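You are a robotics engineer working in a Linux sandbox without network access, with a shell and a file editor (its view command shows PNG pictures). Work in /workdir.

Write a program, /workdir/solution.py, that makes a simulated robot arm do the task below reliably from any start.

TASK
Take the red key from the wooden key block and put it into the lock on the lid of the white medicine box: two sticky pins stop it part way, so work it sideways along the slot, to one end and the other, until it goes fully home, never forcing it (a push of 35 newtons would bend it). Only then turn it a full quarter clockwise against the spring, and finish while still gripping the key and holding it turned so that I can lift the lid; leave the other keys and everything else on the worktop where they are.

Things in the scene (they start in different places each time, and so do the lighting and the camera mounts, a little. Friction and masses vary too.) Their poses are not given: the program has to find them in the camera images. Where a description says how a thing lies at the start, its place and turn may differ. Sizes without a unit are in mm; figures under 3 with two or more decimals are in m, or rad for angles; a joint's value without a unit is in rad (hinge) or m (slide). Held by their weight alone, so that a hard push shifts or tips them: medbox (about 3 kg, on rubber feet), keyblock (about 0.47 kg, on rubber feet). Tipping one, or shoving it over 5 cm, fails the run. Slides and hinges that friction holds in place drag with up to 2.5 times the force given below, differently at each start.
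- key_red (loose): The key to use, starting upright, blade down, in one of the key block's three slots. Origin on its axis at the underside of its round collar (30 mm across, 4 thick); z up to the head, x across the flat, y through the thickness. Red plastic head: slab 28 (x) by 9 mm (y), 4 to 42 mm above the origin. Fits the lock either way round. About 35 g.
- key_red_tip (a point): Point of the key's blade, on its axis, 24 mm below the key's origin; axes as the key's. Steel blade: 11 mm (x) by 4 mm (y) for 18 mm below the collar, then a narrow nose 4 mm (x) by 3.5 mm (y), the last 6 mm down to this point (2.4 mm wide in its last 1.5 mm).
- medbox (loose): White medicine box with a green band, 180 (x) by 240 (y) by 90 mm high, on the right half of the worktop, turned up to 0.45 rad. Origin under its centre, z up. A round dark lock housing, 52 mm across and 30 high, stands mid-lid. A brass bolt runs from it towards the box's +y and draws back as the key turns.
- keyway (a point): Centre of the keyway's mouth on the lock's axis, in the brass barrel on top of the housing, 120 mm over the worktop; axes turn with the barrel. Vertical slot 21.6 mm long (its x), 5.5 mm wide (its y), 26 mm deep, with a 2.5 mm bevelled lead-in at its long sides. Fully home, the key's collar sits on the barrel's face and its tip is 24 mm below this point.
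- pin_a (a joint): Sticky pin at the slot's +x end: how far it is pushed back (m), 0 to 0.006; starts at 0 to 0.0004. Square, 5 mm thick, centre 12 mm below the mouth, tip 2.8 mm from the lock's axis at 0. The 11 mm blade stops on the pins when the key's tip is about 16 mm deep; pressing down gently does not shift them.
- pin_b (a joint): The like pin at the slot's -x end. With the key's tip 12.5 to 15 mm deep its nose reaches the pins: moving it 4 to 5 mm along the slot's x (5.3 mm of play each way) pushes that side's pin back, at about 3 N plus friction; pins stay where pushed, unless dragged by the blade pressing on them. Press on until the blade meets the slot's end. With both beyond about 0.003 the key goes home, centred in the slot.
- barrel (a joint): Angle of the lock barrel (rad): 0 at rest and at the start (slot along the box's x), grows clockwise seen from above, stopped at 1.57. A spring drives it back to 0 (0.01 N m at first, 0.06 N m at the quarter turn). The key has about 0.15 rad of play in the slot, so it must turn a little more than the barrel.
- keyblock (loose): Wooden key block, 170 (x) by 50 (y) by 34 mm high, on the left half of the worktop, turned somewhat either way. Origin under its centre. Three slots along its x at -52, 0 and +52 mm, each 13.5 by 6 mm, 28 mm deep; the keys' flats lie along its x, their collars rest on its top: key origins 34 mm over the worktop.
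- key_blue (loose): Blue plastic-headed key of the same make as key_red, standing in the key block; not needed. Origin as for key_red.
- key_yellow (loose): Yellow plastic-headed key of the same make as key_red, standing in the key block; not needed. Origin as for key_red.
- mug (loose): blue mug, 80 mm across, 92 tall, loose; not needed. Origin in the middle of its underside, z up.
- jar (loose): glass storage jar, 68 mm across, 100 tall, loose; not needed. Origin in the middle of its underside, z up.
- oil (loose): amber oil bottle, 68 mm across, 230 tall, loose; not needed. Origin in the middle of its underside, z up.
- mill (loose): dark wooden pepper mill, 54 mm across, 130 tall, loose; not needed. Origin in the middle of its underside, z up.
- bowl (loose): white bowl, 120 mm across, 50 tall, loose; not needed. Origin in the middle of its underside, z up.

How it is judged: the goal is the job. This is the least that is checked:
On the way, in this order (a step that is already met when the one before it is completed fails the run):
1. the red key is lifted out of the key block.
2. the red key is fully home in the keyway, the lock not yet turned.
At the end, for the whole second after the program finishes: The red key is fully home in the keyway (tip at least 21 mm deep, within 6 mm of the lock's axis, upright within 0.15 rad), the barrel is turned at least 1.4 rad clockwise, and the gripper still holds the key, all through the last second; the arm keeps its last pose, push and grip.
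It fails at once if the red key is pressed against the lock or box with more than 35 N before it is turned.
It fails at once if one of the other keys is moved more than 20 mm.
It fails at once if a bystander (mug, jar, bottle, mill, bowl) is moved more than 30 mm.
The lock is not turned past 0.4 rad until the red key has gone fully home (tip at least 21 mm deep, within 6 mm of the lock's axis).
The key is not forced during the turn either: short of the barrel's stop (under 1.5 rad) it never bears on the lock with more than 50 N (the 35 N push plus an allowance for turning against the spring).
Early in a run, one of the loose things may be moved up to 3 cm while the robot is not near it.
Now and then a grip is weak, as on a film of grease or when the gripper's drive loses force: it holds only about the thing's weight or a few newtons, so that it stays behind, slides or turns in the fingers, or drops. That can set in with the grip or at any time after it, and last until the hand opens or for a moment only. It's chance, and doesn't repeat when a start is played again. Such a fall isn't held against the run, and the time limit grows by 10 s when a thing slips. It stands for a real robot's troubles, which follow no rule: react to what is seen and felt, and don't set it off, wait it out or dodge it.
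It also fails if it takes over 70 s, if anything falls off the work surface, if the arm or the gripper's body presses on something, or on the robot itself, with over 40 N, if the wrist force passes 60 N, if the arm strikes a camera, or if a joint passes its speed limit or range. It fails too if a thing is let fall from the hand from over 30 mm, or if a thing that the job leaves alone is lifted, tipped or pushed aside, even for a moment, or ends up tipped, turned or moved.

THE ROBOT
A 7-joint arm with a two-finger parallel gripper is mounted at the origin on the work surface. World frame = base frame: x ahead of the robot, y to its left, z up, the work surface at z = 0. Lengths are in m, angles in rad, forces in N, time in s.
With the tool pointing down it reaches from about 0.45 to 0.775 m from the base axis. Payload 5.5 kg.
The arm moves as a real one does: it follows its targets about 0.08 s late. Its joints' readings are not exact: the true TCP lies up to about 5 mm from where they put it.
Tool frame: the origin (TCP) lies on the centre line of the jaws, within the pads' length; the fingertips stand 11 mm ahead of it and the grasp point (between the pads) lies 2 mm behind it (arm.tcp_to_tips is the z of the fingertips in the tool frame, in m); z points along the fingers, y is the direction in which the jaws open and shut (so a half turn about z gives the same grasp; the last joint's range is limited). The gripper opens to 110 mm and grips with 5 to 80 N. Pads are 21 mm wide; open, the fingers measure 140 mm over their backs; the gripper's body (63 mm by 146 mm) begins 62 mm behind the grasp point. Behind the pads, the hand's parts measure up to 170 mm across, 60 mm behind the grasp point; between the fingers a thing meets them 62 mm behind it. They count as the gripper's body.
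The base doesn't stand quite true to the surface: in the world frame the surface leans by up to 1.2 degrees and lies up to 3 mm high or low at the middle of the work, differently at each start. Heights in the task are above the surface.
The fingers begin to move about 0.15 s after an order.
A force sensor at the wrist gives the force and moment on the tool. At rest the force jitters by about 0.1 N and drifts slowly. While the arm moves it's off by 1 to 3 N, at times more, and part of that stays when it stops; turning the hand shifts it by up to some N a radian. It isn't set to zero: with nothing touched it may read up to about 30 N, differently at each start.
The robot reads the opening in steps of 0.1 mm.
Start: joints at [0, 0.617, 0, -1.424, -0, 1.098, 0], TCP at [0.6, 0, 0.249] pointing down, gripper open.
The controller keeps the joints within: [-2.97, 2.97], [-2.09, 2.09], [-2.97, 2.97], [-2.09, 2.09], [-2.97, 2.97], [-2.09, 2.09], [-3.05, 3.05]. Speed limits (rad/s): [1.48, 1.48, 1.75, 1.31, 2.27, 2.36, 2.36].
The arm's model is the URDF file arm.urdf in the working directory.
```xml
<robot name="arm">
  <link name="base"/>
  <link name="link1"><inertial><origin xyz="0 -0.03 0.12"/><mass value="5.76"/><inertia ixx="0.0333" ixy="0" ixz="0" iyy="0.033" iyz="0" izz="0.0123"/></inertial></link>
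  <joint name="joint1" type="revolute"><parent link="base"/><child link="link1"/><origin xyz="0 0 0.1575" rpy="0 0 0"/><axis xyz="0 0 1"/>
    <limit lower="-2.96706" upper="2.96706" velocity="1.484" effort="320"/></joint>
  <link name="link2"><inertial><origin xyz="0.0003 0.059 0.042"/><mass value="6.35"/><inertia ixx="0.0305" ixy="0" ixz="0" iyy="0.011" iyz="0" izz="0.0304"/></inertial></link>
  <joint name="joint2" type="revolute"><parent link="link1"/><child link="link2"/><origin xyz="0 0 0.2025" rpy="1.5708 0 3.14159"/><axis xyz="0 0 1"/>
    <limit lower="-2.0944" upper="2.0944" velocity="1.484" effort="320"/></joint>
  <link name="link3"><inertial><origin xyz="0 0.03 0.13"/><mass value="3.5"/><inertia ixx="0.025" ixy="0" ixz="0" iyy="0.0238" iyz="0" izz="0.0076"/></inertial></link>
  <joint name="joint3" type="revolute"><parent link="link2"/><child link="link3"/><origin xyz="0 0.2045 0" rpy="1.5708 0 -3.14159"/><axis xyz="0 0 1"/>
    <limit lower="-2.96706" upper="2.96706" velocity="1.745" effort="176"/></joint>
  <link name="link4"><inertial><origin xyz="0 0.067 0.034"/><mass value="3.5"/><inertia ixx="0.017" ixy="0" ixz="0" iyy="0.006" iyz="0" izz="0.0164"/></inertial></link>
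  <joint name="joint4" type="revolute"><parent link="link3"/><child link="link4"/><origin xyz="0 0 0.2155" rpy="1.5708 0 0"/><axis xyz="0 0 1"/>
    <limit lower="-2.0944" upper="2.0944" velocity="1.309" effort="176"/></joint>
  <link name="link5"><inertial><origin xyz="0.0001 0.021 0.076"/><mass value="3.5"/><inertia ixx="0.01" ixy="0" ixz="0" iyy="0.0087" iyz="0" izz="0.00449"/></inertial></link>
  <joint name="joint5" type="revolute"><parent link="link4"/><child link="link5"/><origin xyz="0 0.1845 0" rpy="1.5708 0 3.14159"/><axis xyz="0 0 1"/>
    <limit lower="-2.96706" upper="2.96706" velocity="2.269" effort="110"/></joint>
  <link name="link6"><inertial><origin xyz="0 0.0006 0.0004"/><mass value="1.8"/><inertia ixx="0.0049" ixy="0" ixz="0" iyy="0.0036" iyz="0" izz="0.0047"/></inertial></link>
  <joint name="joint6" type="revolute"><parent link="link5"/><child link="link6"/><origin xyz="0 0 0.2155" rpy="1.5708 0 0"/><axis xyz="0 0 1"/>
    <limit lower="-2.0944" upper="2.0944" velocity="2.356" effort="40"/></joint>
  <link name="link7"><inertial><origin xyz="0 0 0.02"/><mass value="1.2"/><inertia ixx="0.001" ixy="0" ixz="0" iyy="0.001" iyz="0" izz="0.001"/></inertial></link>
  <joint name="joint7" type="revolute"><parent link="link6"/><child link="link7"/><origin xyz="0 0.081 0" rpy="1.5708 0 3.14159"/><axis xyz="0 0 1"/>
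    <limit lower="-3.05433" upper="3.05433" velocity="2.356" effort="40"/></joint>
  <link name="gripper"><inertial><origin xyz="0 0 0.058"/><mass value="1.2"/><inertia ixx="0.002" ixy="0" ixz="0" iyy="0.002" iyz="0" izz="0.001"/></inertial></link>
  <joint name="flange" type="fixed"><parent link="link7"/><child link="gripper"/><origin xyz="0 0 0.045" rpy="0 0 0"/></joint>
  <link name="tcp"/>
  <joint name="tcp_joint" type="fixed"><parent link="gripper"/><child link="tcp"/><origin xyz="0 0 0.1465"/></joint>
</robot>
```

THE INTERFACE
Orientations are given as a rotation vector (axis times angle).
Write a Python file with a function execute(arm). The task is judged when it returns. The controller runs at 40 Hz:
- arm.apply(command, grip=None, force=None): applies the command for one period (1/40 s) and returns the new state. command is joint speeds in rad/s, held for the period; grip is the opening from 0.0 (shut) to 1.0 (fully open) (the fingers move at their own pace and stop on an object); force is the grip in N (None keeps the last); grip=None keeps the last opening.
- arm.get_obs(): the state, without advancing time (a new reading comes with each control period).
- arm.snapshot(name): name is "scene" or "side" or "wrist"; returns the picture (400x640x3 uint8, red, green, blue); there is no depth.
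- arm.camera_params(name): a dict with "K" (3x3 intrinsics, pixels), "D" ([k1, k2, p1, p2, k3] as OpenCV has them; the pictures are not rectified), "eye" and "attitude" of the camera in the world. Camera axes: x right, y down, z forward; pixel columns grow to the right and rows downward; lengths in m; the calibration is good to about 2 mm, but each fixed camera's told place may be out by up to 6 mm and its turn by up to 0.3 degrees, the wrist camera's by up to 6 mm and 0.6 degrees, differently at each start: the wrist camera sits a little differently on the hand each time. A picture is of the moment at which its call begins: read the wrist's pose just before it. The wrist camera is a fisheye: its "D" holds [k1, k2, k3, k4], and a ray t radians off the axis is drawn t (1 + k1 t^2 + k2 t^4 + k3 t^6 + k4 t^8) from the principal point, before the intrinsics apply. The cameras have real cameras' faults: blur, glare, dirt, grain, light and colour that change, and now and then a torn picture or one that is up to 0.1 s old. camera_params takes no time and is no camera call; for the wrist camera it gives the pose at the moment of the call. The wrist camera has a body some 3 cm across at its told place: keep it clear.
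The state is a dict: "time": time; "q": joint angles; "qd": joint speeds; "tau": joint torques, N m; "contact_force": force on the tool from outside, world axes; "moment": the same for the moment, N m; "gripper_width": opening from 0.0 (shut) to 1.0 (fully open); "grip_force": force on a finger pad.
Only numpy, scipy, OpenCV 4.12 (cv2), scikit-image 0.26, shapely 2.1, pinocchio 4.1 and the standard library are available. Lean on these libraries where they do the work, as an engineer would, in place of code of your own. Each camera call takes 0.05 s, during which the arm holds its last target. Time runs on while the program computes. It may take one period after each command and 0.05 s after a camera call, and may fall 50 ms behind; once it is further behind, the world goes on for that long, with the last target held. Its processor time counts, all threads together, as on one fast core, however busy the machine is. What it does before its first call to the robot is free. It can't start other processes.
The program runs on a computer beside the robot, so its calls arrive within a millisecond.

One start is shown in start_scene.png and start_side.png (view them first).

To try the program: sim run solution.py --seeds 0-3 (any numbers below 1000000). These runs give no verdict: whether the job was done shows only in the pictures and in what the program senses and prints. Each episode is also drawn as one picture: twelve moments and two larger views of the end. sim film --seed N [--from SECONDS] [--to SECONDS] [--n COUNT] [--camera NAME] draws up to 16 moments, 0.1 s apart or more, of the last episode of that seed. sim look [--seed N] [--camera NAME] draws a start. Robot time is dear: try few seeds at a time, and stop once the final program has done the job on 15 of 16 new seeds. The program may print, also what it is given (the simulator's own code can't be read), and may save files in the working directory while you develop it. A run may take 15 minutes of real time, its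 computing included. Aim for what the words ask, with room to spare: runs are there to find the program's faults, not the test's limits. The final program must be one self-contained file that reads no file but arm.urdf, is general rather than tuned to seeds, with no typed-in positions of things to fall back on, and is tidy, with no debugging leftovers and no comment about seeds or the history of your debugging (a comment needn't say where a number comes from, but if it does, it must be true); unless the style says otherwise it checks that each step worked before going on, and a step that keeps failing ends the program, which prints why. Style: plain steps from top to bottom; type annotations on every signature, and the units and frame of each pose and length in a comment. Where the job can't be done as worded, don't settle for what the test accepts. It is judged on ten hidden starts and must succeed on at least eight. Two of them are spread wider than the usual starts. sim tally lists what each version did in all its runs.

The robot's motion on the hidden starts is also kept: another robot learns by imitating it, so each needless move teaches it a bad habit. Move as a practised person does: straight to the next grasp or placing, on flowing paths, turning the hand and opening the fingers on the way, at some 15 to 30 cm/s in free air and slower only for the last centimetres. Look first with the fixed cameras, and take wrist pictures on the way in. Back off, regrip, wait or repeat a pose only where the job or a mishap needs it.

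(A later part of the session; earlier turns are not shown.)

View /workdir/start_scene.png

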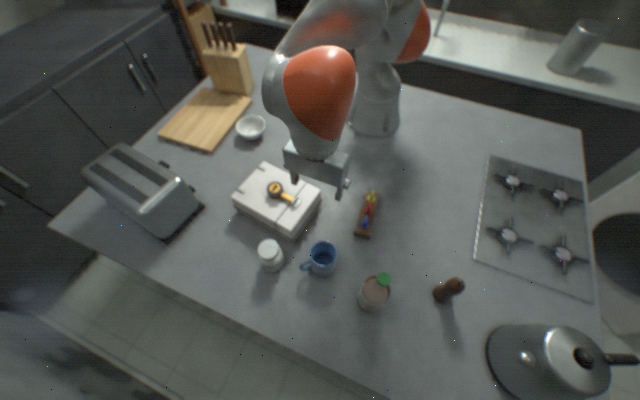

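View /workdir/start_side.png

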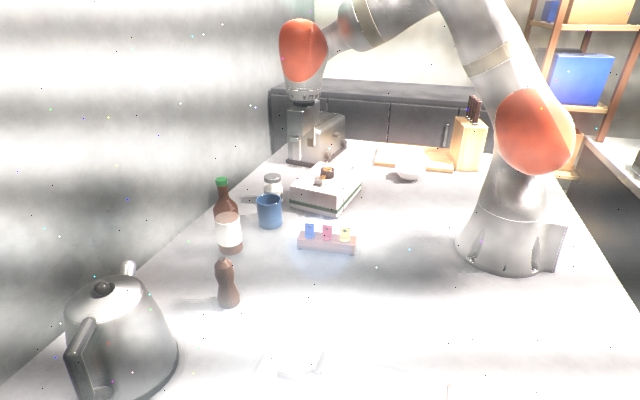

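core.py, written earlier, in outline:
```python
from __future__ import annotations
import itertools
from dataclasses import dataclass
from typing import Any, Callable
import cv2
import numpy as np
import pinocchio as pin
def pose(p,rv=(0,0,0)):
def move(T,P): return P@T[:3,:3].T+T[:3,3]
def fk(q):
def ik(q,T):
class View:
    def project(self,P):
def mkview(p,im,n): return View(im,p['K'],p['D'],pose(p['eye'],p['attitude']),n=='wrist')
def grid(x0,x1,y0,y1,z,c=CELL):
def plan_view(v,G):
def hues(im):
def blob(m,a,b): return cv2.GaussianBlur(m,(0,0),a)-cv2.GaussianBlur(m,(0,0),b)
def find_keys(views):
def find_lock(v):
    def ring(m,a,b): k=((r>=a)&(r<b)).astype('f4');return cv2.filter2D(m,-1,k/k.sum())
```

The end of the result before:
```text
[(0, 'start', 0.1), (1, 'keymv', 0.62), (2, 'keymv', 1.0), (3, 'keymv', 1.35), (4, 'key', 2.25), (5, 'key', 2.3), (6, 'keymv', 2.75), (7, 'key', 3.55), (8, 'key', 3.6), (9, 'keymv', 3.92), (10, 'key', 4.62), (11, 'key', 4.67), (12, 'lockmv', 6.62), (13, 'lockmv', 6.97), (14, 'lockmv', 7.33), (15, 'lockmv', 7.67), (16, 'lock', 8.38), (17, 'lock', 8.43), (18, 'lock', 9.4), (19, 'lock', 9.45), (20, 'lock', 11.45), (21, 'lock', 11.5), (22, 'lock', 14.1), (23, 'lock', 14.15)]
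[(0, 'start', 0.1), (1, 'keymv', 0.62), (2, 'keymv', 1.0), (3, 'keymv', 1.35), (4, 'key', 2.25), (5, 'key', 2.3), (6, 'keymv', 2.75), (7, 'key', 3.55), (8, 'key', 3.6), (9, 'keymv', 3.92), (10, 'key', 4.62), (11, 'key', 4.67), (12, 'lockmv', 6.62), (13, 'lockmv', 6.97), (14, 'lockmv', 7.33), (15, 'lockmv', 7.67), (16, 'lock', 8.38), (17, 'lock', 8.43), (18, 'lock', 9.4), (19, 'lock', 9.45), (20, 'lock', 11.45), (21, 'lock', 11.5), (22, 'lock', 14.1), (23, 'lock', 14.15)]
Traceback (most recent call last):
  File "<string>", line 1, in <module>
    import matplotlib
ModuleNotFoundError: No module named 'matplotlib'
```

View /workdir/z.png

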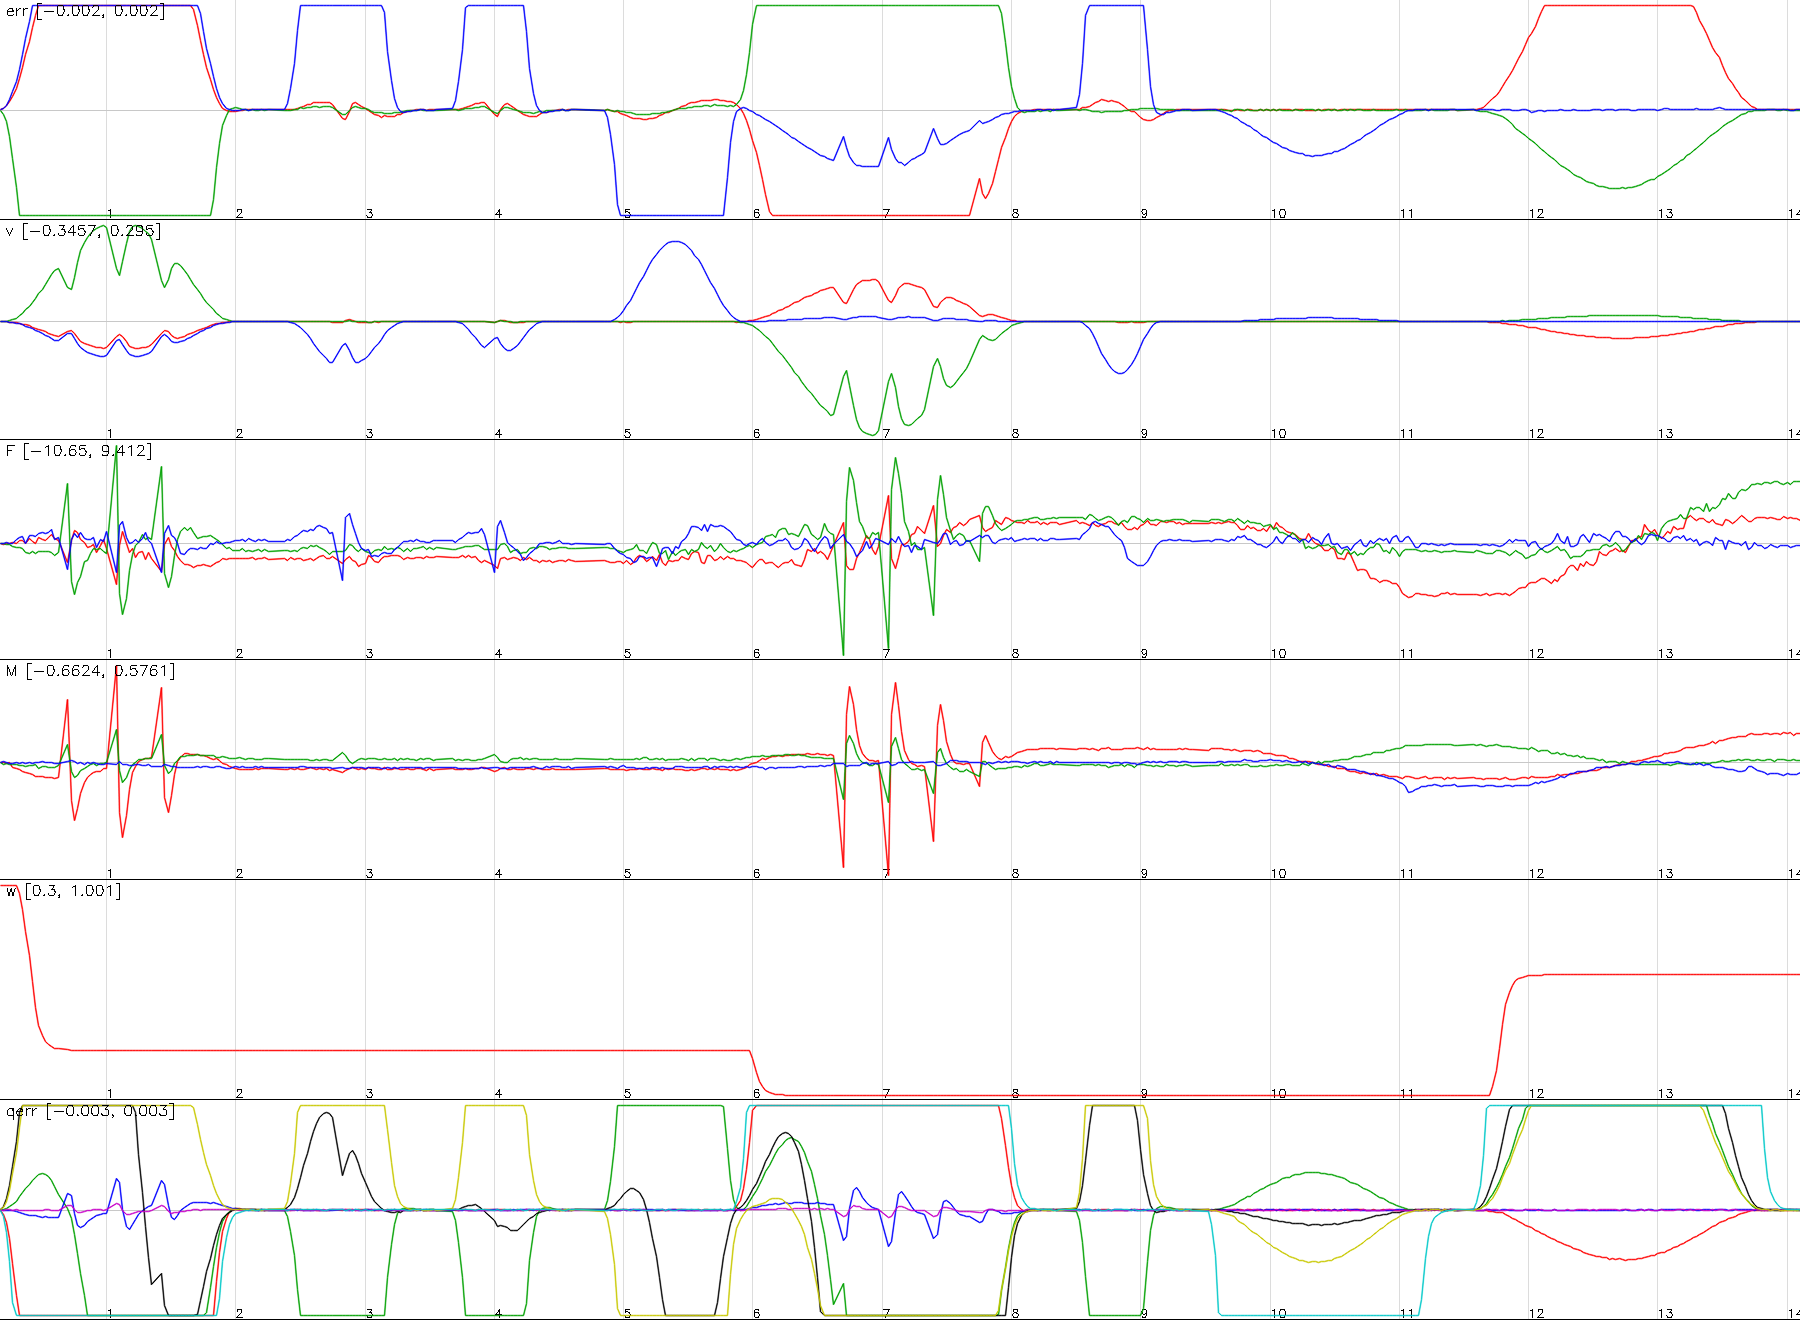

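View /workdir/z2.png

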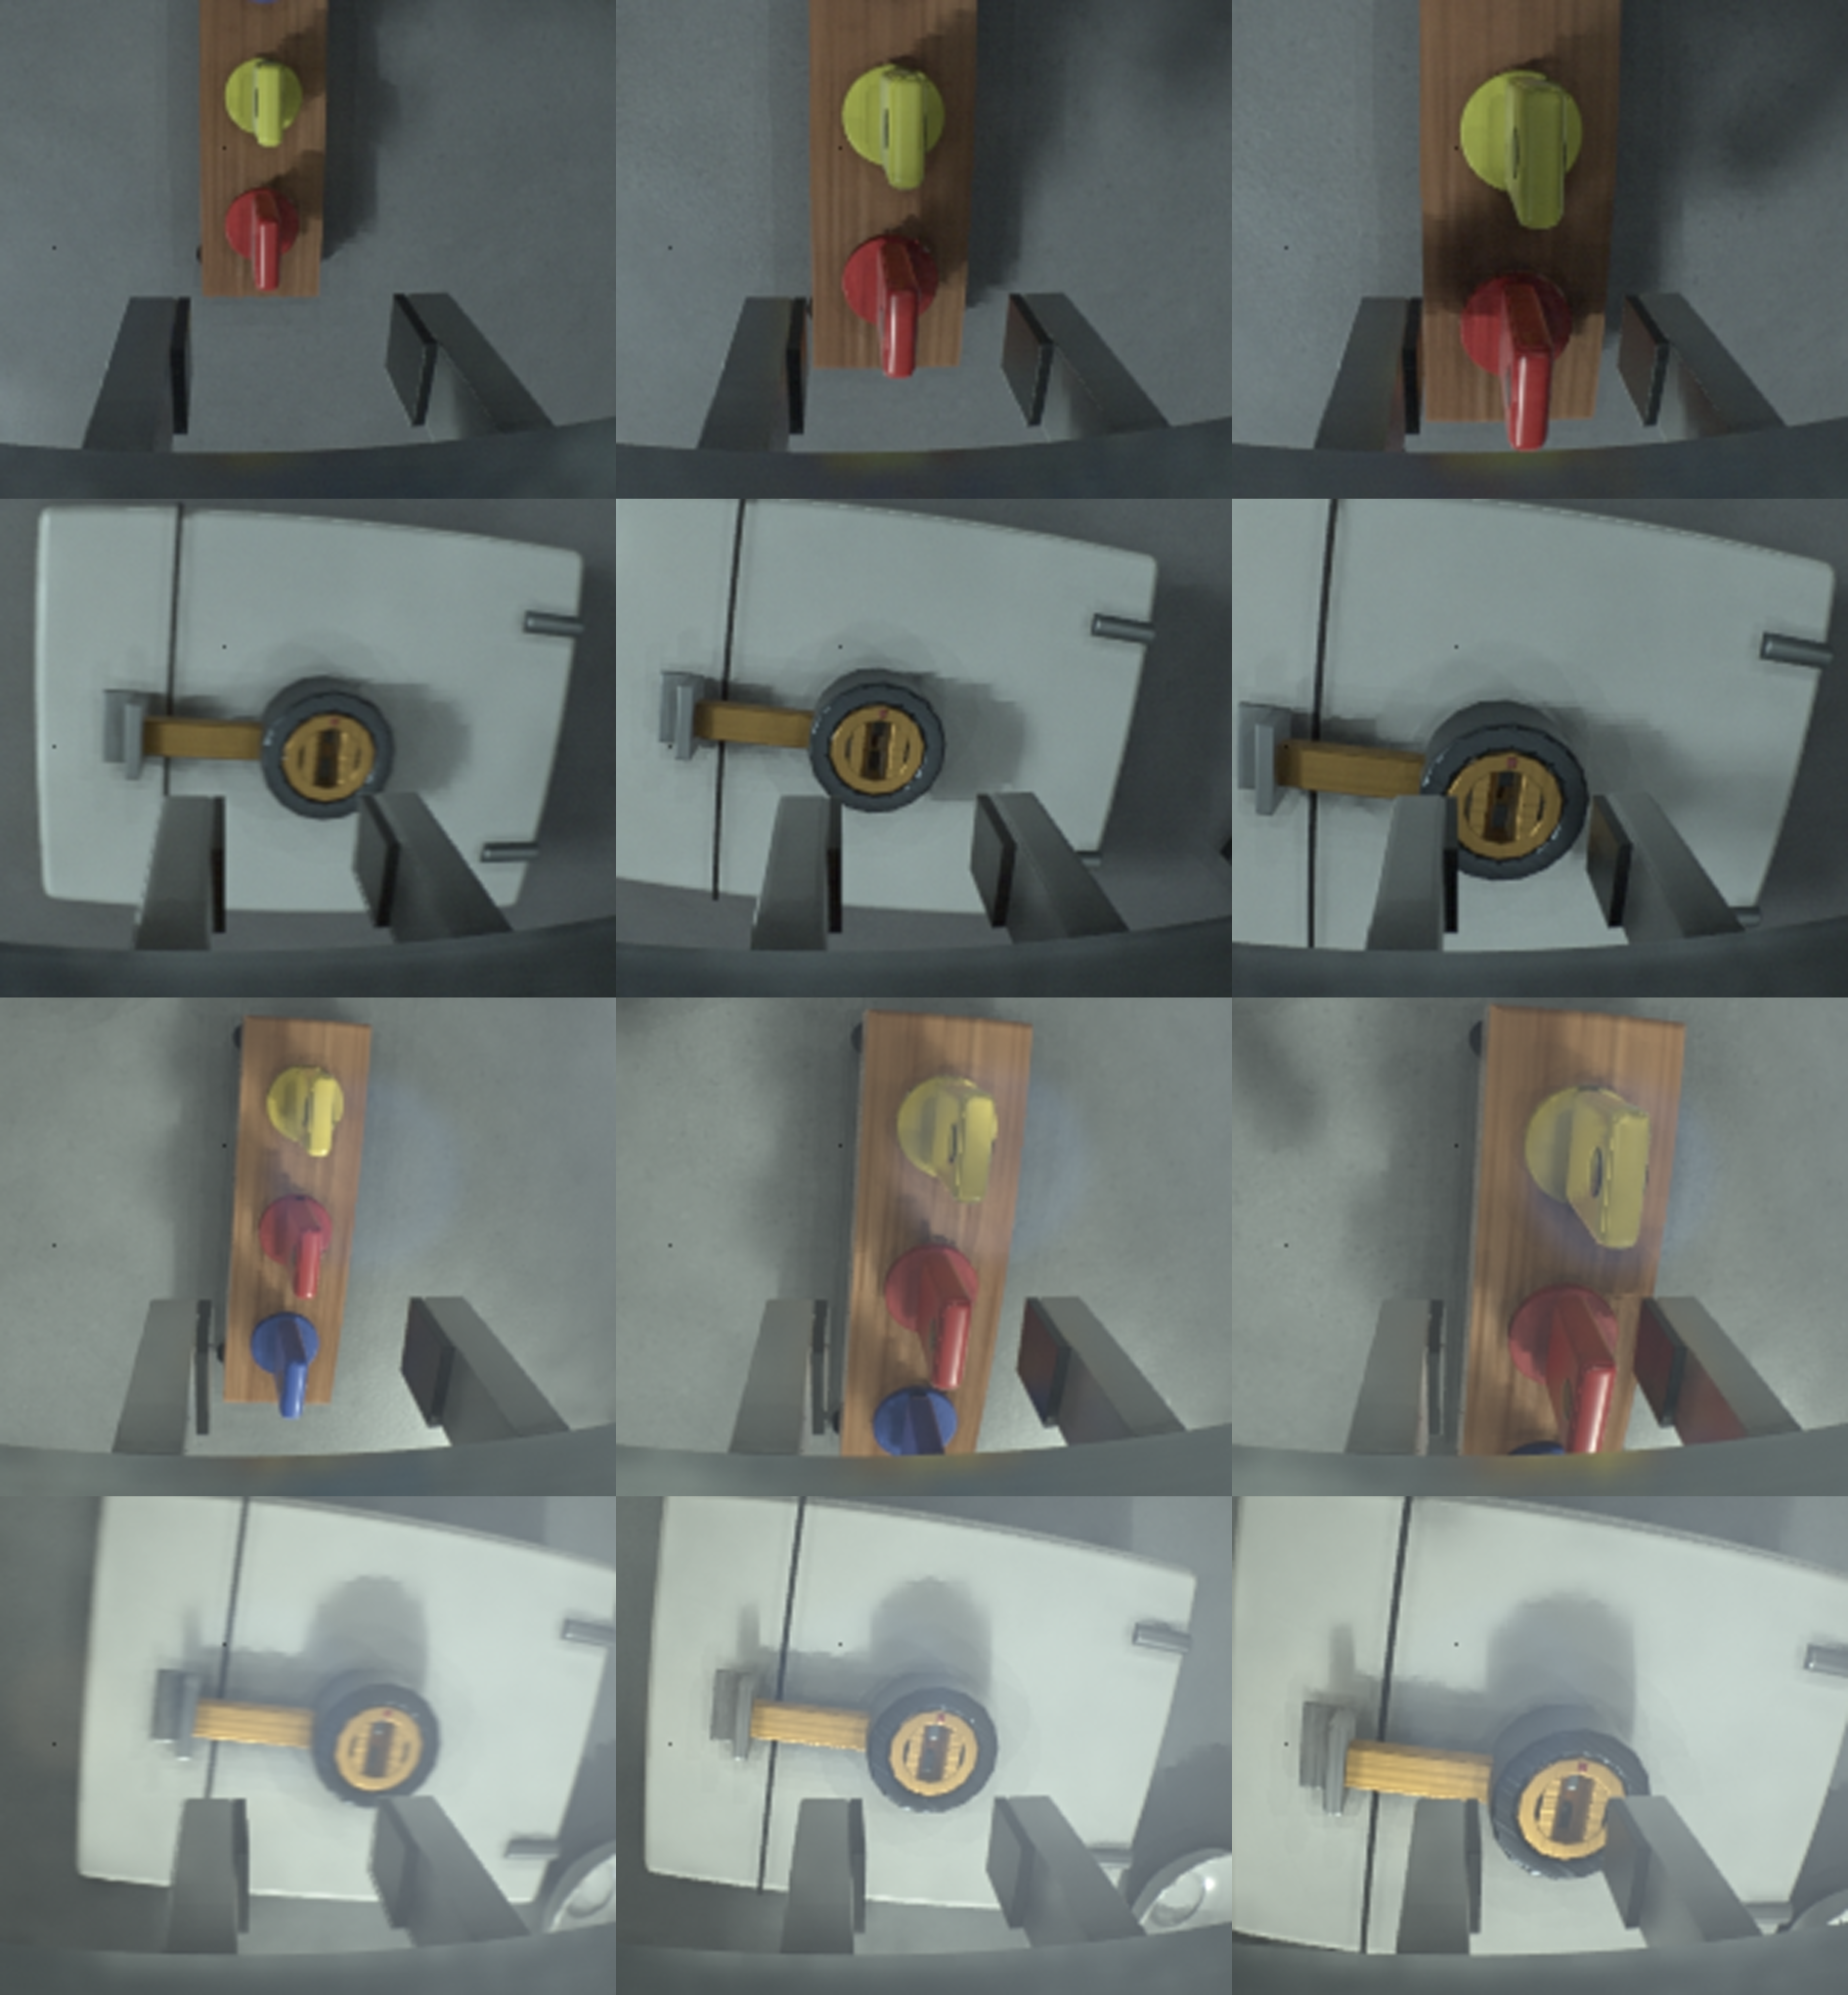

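```bash
cd /workdir; cat > edges.py <<'E'
from core import *
import pickle,glob
np.set_printoptions(precision=3,suppress=True,linewidth=180)
def seg(a,b,n):
    a=np.array(a,float);b=np.array(b,float);s=(np.arange(n)+1)/(n+1)
    return np.hstack([a+s[:,None]*(b-a),np.tile((b-a)/np.linalg.norm(b-a),(n,1))])
def box_edges(lo,hi,step):
    out=[]
    for ax in range(3):
        o=[i for i in range(3) if i!=ax]
        for u,v in itertools.product((lo,hi),repeat=2):
            a=np.array(lo,float);a[o[0]]=u[o[0]];a[o[1]]=v[o[1]];b=a.copy();b[ax]=hi[ax]
            out.append(seg(a,b,max(1,int((hi[ax]-lo[ax])/step))))
    return np.vstack(out)
def hidden(eye,P,boxes,grow):
    h=np.zeros(len(P),bool);d=P-eye;d[d==0]=1e-12
    for lo,hi in boxes:
        a=(np.array(lo)-grow-eye)/d;b=(np.array(hi)+grow-eye)/d
        t0=np.minimum(a,b).max(1);t1=np.maximum(a,b).min(1);h|=(t0<t1)&(t0<1)&(t1>0)
    return h
def draw(im,uv,box=(190,200,560,310),f=5,col=(0,255,0),g=.6):
    x0,y0,x1,y1=box
    c=cv2.resize((255*(im[y0:y1,x0:x1,::-1]/255.)**g).astype('u1'),None,fx=f,fy=f,interpolation=cv2.INTER_CUBIC)
    for p in uv: cv2.circle(c,tuple((((p-[x0,y0])+.5)*f*16-8).astype(int)),20,col,-1,cv2.LINE_AA,4)
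    return c
E
cat > t3.py <<'E'
from edges import *
ims=[]
fs=sorted(glob.glob('d/start_*.pkl'))
for i in (3,4,5):
    r=pickle.load(open(fs[i],'rb'));v=mkview(r['wrist'][0],r['wrist'][1][0],'wrist');v.pose=np.linalg.inv(fk(r['obs']['q']))@v.pose
    w=.055
    B=[((-.0315,-.085,-.1),(.0315,.085,-.062))]
    for s in(1,-1):
        y=sorted((s*w,s*(w+.003)));B.append(((-.0105,y[0],-.015),(.0105,y[1],.011)))
        y=sorted((s*(w+.003),s*(w+.015)));B.append(((-.0105,y[0],-.07),(.0105,y[1],.011)))
    E=np.vstack([box_edges(*b,.002) for b in B]);E=E[~hidden(v.pose[:3,3],E[:,:3],B,-1e-4)]
    ims.append(draw(v.image,v.project(E[:,:3])))
cv2.imwrite('z.png',np.vstack(ims))
E
python3 t3.py
```

View /workdir/z.png

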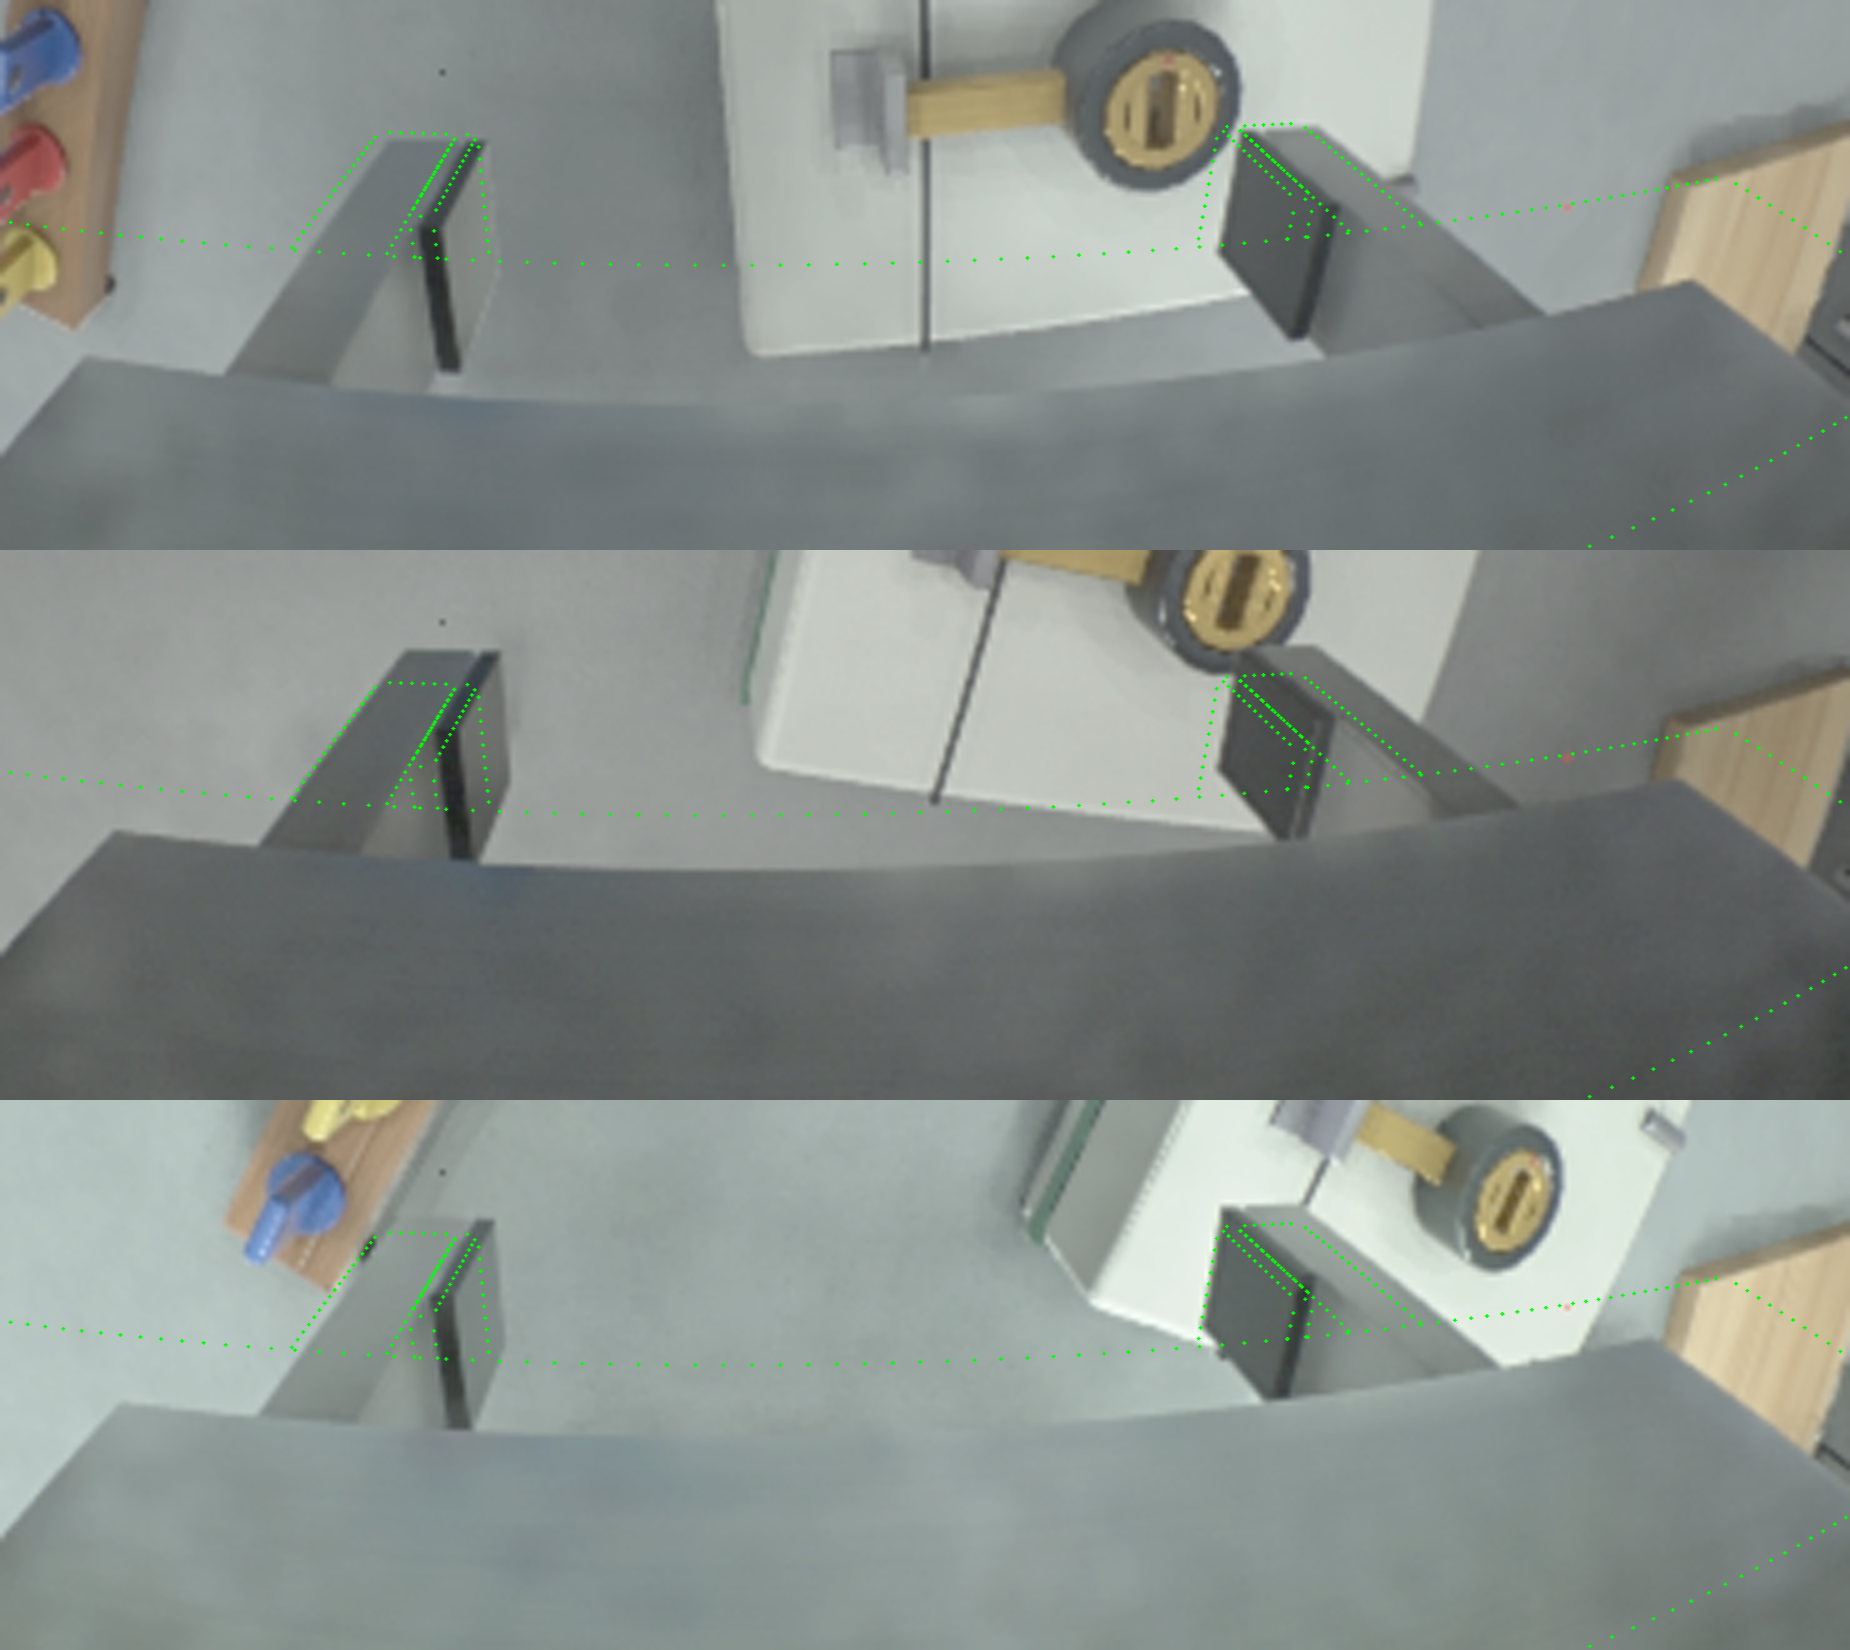

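```bash
cd /workdir; cat > sil.py <<'E'
from core import *
@dataclass
class Solid:
    vertices:Array; tint:tuple; layer:int; weight:float=1.0
def cuboid(x,y,z,r=0.0):
    C=np.array(list(itertools.product(x,y,z)),float)
    if not r: return C
    s=np.sign(C-C.mean(0));dirs=np.array([d for d in itertools.product((0,1),repeat=3) if any(d)],float);dirs/=np.linalg.norm(dirs,axis=1)[:,None]
    return (C[:,None]+s[:,None]*r*(dirs-1)).reshape(-1,3)
def cylinder(r,*zs):
    a=np.linspace(0,2*np.pi,32,endpoint=False)
    return np.vstack([np.c_[r*np.cos(a),r*np.sin(a),np.full(32,z)] for z in zs])
def placed(T,solids): return [Solid(move(T,s.vertices),s.tint,s.layer,s.weight) for s in solids]
LOG=np.log(np.arange(256,dtype='f4')+12)
def sample(im,uv):
    return cv2.remap(im,uv.astype('f4'),None,cv2.INTER_LINEAR,borderMode=cv2.BORDER_REPLICATE)
def outline(view,solids,screens=(),gap=.012,margin=.008):
    "returns points, normals, solid index, vertex blend"
    inv=np.linalg.inv(view.pose);hulls=[];allS=list(solids)+list(screens)
    for s in allS:
        c=move(inv,s.vertices);xy=c[:,:2]/np.maximum(c[:,2:],1e-3)
        h=cv2.convexHull(xy.astype('f4'),returnPoints=False)[:,0];d=np.roll(xy[h],-1,0)-xy[h]
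        n=np.c_[d[:,1],-d[:,0]]/(np.linalg.norm(d,axis=1)[:,None]+1e-12)
        hulls.append((h,n,(n*xy[h]).sum(1),c))
    out=[]
    for k,s in enumerate(solids):
        h,n,_,c=hulls[k];h2=np.roll(h,-1)
        u=c/np.linalg.norm(c,axis=1)[:,None];arc=np.r_[0,np.cumsum(np.linalg.norm(u[h2]-u[h],axis=1))]
        at=np.linspace(0,arc[-1],min(int(arc[-1]/gap)+4,120),endpoint=False)+1e-4
        i=np.searchsorted(arc,at)-1;f=((at-arc[i])/(arc[i+1]-arc[i]))[:,None]
        a,b=h[i],h2[i];pc=c[a]+f*(c[b]-c[a]);xy=pc[:,:2]/np.maximum(pc[:,2:],1e-3);keep=pc[:,2]>.35*np.linalg.norm(pc,axis=1)
        for j,o in enumerate(allS):
            if j!=k and o.layer<=s.layer: keep&=(xy@hulls[j][1].T-hulls[j][2]).max(1)>margin
        a,b,f=a[keep],b[keep],f[keep];V=s.vertices
        out.append(np.c_[V[a]+f*(V[b]-V[a]),V[b]-V[a],np.full(len(a),k),a,b,f])
    o=np.vstack(out);P=o[:,:3];uv=view.project(P);t=view.project(P+1e-3*o[:,3:6])-uv
    N=np.c_[t[:,1],-t[:,0]]/np.linalg.norm(t,axis=1)[:,None]
    ok=((uv>8)&(uv<[632,392])).all(1)
    return P[ok],uv[ok],N[ok],o[ok,6].astype(int),o[ok,7:]
def contrast(step,tint):
    "step: log colour inside minus outside"
    return np.where(tint.any(-1),(step*tint).sum(-1),np.abs(step).mean(-1))
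def find_edges(im,uv,N,tint,reach):
    s=np.arange(-reach-2.5,reach+2.6,.5);T=N[:,::-1]*[1,-1]
    pts=uv[:,None]+s[:,None]*N[:,None]
    prof=sum(sample(im,pts+k*T[:,None]) for k in(-.8,0,.8))/3
    lg=np.log(prof+12);c=contrast(lg[:,3:-7]-lg[:,7:-3],tint[:,None]);sc=s[5:-5]
    i=(c*np.exp(-.5*(sc/reach)**2)).argmax(1);r=np.arange(len(uv))
    w=prof[r[:,None],i[:,None]+np.arange(1,10)];g=w[:,:-1]-w[:,1:]
    d=g[:,2:6].sum(1);g=np.maximum((g*d[:,None]).sum(2),0)**2
    off=sc[i]+(g*np.arange(-1.75,1.8,.5)).sum(1)/(g.sum(1)+1e-9)
    return off,c[r,i]
def shift(T,d): return T@pose(d[:3],d[3:])
def jac(view,T,P,uv):
    L=move(np.linalg.inv(T),P);e=1e-5
    D=np.stack([np.broadcast_to(a,L.shape) for a in np.eye(3)]+[np.cross(a,L) for a in np.eye(3)])
    return ((view.project(P+e*D@T[:3,:3].T)-uv)/e).transpose(1,2,0)
RNG=np.random.default_rng(0)
def search(view,solids,T,sig,screens=(),n=500):
    P,uv,N,k,_=outline(view,placed(T,solids),screens,.03,0)
    J=jac(view,T,P,uv).astype('f4');tint=np.array([s.tint for s in solids],'f4')[k];W=np.array([s.weight for s in solids],'f4')[k]
    lg=cv2.LUT(cv2.GaussianBlur(view.image,(3,3),0),LOG);mean=np.zeros(6);cov=np.diag(np.square(sig))
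    for half in(3,2.5,2,1.5,1.2):
        D=mean+RNG.standard_normal((n,6))@np.linalg.cholesky(cov+1e-14*np.eye(6)).T
        p=(D.astype('f4')@J.reshape(-1,6).T).reshape(n,-1,2)+uv.astype('f4');hn=(half*N).astype('f4')
        c=contrast(sample(lg,p-hn)-sample(lg,p+hn),tint)
        sc=(c/(np.abs(c)+.2))@W/W.sum();best=D[np.argsort(-sc)[:n//25]]
        mean=best[:5].mean(0);cov=np.cov(best.T)+.15*cov
    return shift(T,best[0])
def fit(view,solids,T,sig,screens=(),T0=None,reaches=(2.5,1.5,1.5)):
    im=view.image.astype('f4');T0=T if T0 is None else T0;prior=np.diag(1/np.square(sig))
    tints=np.array([s.tint for s in solids],'f4');Ws=np.array([s.weight for s in solids])
    for reach in reaches:
        P,uv,N,k,_=outline(view,placed(T,solids),screens)
        off,c=find_edges(im,uv,N,tints[k],reach);A=np.einsum('ni,nij->nj',N,jac(view,T,P,uv))
        E=np.linalg.inv(T0)@T;e=np.r_[E[:3,3],pin.log3(E[:3,:3])]
        w0=Ws[k]*np.clip(c/.15,0,1)**2;d=np.zeros(6)
        for sc in(reach,.7,.4,.4):
            w=w0/(1+((off-A@d)/sc)**2)/.7**2;H=A.T@(A*w[:,None]);d=np.linalg.solve(H+prior,A.T@(w*off)-prior@e)
        T=shift(T,d)
    good=(np.abs(off-A@d)<.8)&(c>.05)
    return T,H,good.mean(),uv+N*off[:,None],good,k
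ANY=(0,0,0)
G=dict(bx=.0315,by=.073,bz=-.078,fx=.0105,fo=.015,pt=.003,pz=-.015,
  kr=.015,kw=.014,kt=.0045,kz=.042,kc=.003,blx=.085,bly=.025,blz=0.,
  dr=.017,dz=0.,hr=.026,hz=-.002,bw=.008,bz1=-.022,lx=.09,ly=.12,lz=-.032)
def hand(w,g=G):
    S=[Solid(cuboid((-g['bx'],.0315),(-g['by'],g['by']),(-.115,g['bz'])),ANY,0,.3)]
    for s in(1,-1):
        S+=[Solid(cuboid((-.0105,.0105),(s*w/2,s*(w/2+g['pt'])),(g['pz'],.011)),ANY,1),
            Solid(cuboid((-g['fx'],g['fx']),(s*(w/2+g['pt']),s*(w/2+g['fo'])),(-.08,.011)),ANY,2)]
    return S
TINT={'red':(1,-1,0),'yellow':(-1,2,-1),'blue':(-1,0,1)}
def key(col,g=G):
    return [Solid(cuboid((-g['kw'],g['kw']),(-g['kt'],g['kt']),(.001,g['kz']),g['kc']),TINT[col],3),Solid(cylinder(g['kr'],0,.004),TINT[col],3)]
def row(slots,g=G):
    S=[]
    for c,s in zip(TINT,slots): S+=placed(pose((.052*(s-slots[0]),0,0)),key(c,g))
    x=-.052*slots[0]
    return S+[Solid(cuboid((x-g['blx'],x+g['blx']),(-g['bly'],g['bly']),(-.03,g['blz'])),(1,0,-1),4,.3)]
def lock(g=G):
    return [Solid(cylinder(g['dr'],g['dz']),(1,0,0),4),Solid(cylinder(g['hr'],g['hz'],-.03),(-.33,-.33,-.33),5),
      Solid(cuboid((-g['bw'],g['bw']),(.02,.07),(-.028,g['bz1'])),(1,0,-1),5,.5),
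      Solid(cuboid((-g['lx'],g['lx']),(-g['ly'],g['ly']),(-.11,g['lz'])),(.33,.33,.33),6,.3)]
E
cat > t4.py <<'E'
from sil import *
from edges import draw
import pickle,glob,time
ims=[]
for f in sorted(glob.glob('d/start_*.pkl')):
    r=pickle.load(open(f,'rb'));v=mkview(r['wrist'][0],r['wrist'][1][0],'wrist');v.pose=np.linalg.inv(fk(r['obs']['q']))@v.pose
    C=v.pose.copy();S=placed(np.linalg.inv(C),hand(.11));v.pose=np.eye(4);sig=[.0035]*3+[.006]*3
    t=time.time();T=search(v,S,np.eye(4),sig);t1=time.time();T,H,q,uv,good,k=fit(v,S,T,sig,T0=np.eye(4))
    print(T[:3,3]*1e3,np.degrees(pin.log3(T[:3,:3])),'%.2f'%q,len(uv),'%.3f %.3f'%(t1-t,time.time()-t1))
    ims.append(draw(v.image,outline(v,placed(T,S))[1],(160,210,580,330),2.2))
cv2.imwrite('z.png',np.vstack([np.hstack(ims[i:i+2]) for i in range(0,12,2)]))
E
python3 t4.py
```

View /workdir/z.png

```text
[ 3.214  1.384 -0.609] [-0.952  0.22  -0.136] 0.56 217 0.031 0.007
[-1.645  2.398 -1.046] [-0.247 -0.166 -0.195] 0.71 218 0.023 0.007
[2.358 3.8   1.776] [-0.23  0.13  0.04] 0.57 225 0.021 0.007
[ 2.053  0.141 -2.889] [-0.227  0.055 -0.16 ] 0.68 216 0.029 0.011
[ 3.2   -4.991  0.917] [-0.297  0.136  0.146] 0.83 200 0.029 0.011
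[ 2.226 -3.127  3.393] [-0.415 -0.131 -0.251] 0.67 205 0.030 0.011
[ 3.143 -1.178 -3.784] [-1.131  0.222 -0.128] 0.70 216 0.033 0.012
[-0.343 -1.671 -1.504] [-0.93   0.201 -0.145] 0.64 211 0.031 0.013
[-0.849  0.027 -0.304] [-0.741  0.184  0.219] 0.58 214 0.021 0.007
[ 3.8    1.209 -2.639] [ 0.207  0.195 -0.124] 0.65 217 0.021 0.007
[3.025 4.174 2.186] [-0.094  0.285  0.112] 0.68 225 0.021 0.012
[-1.32   0.582  3.578] [-0.909 -0.202 -0.142] 0.77 216 0.020 0.007
```

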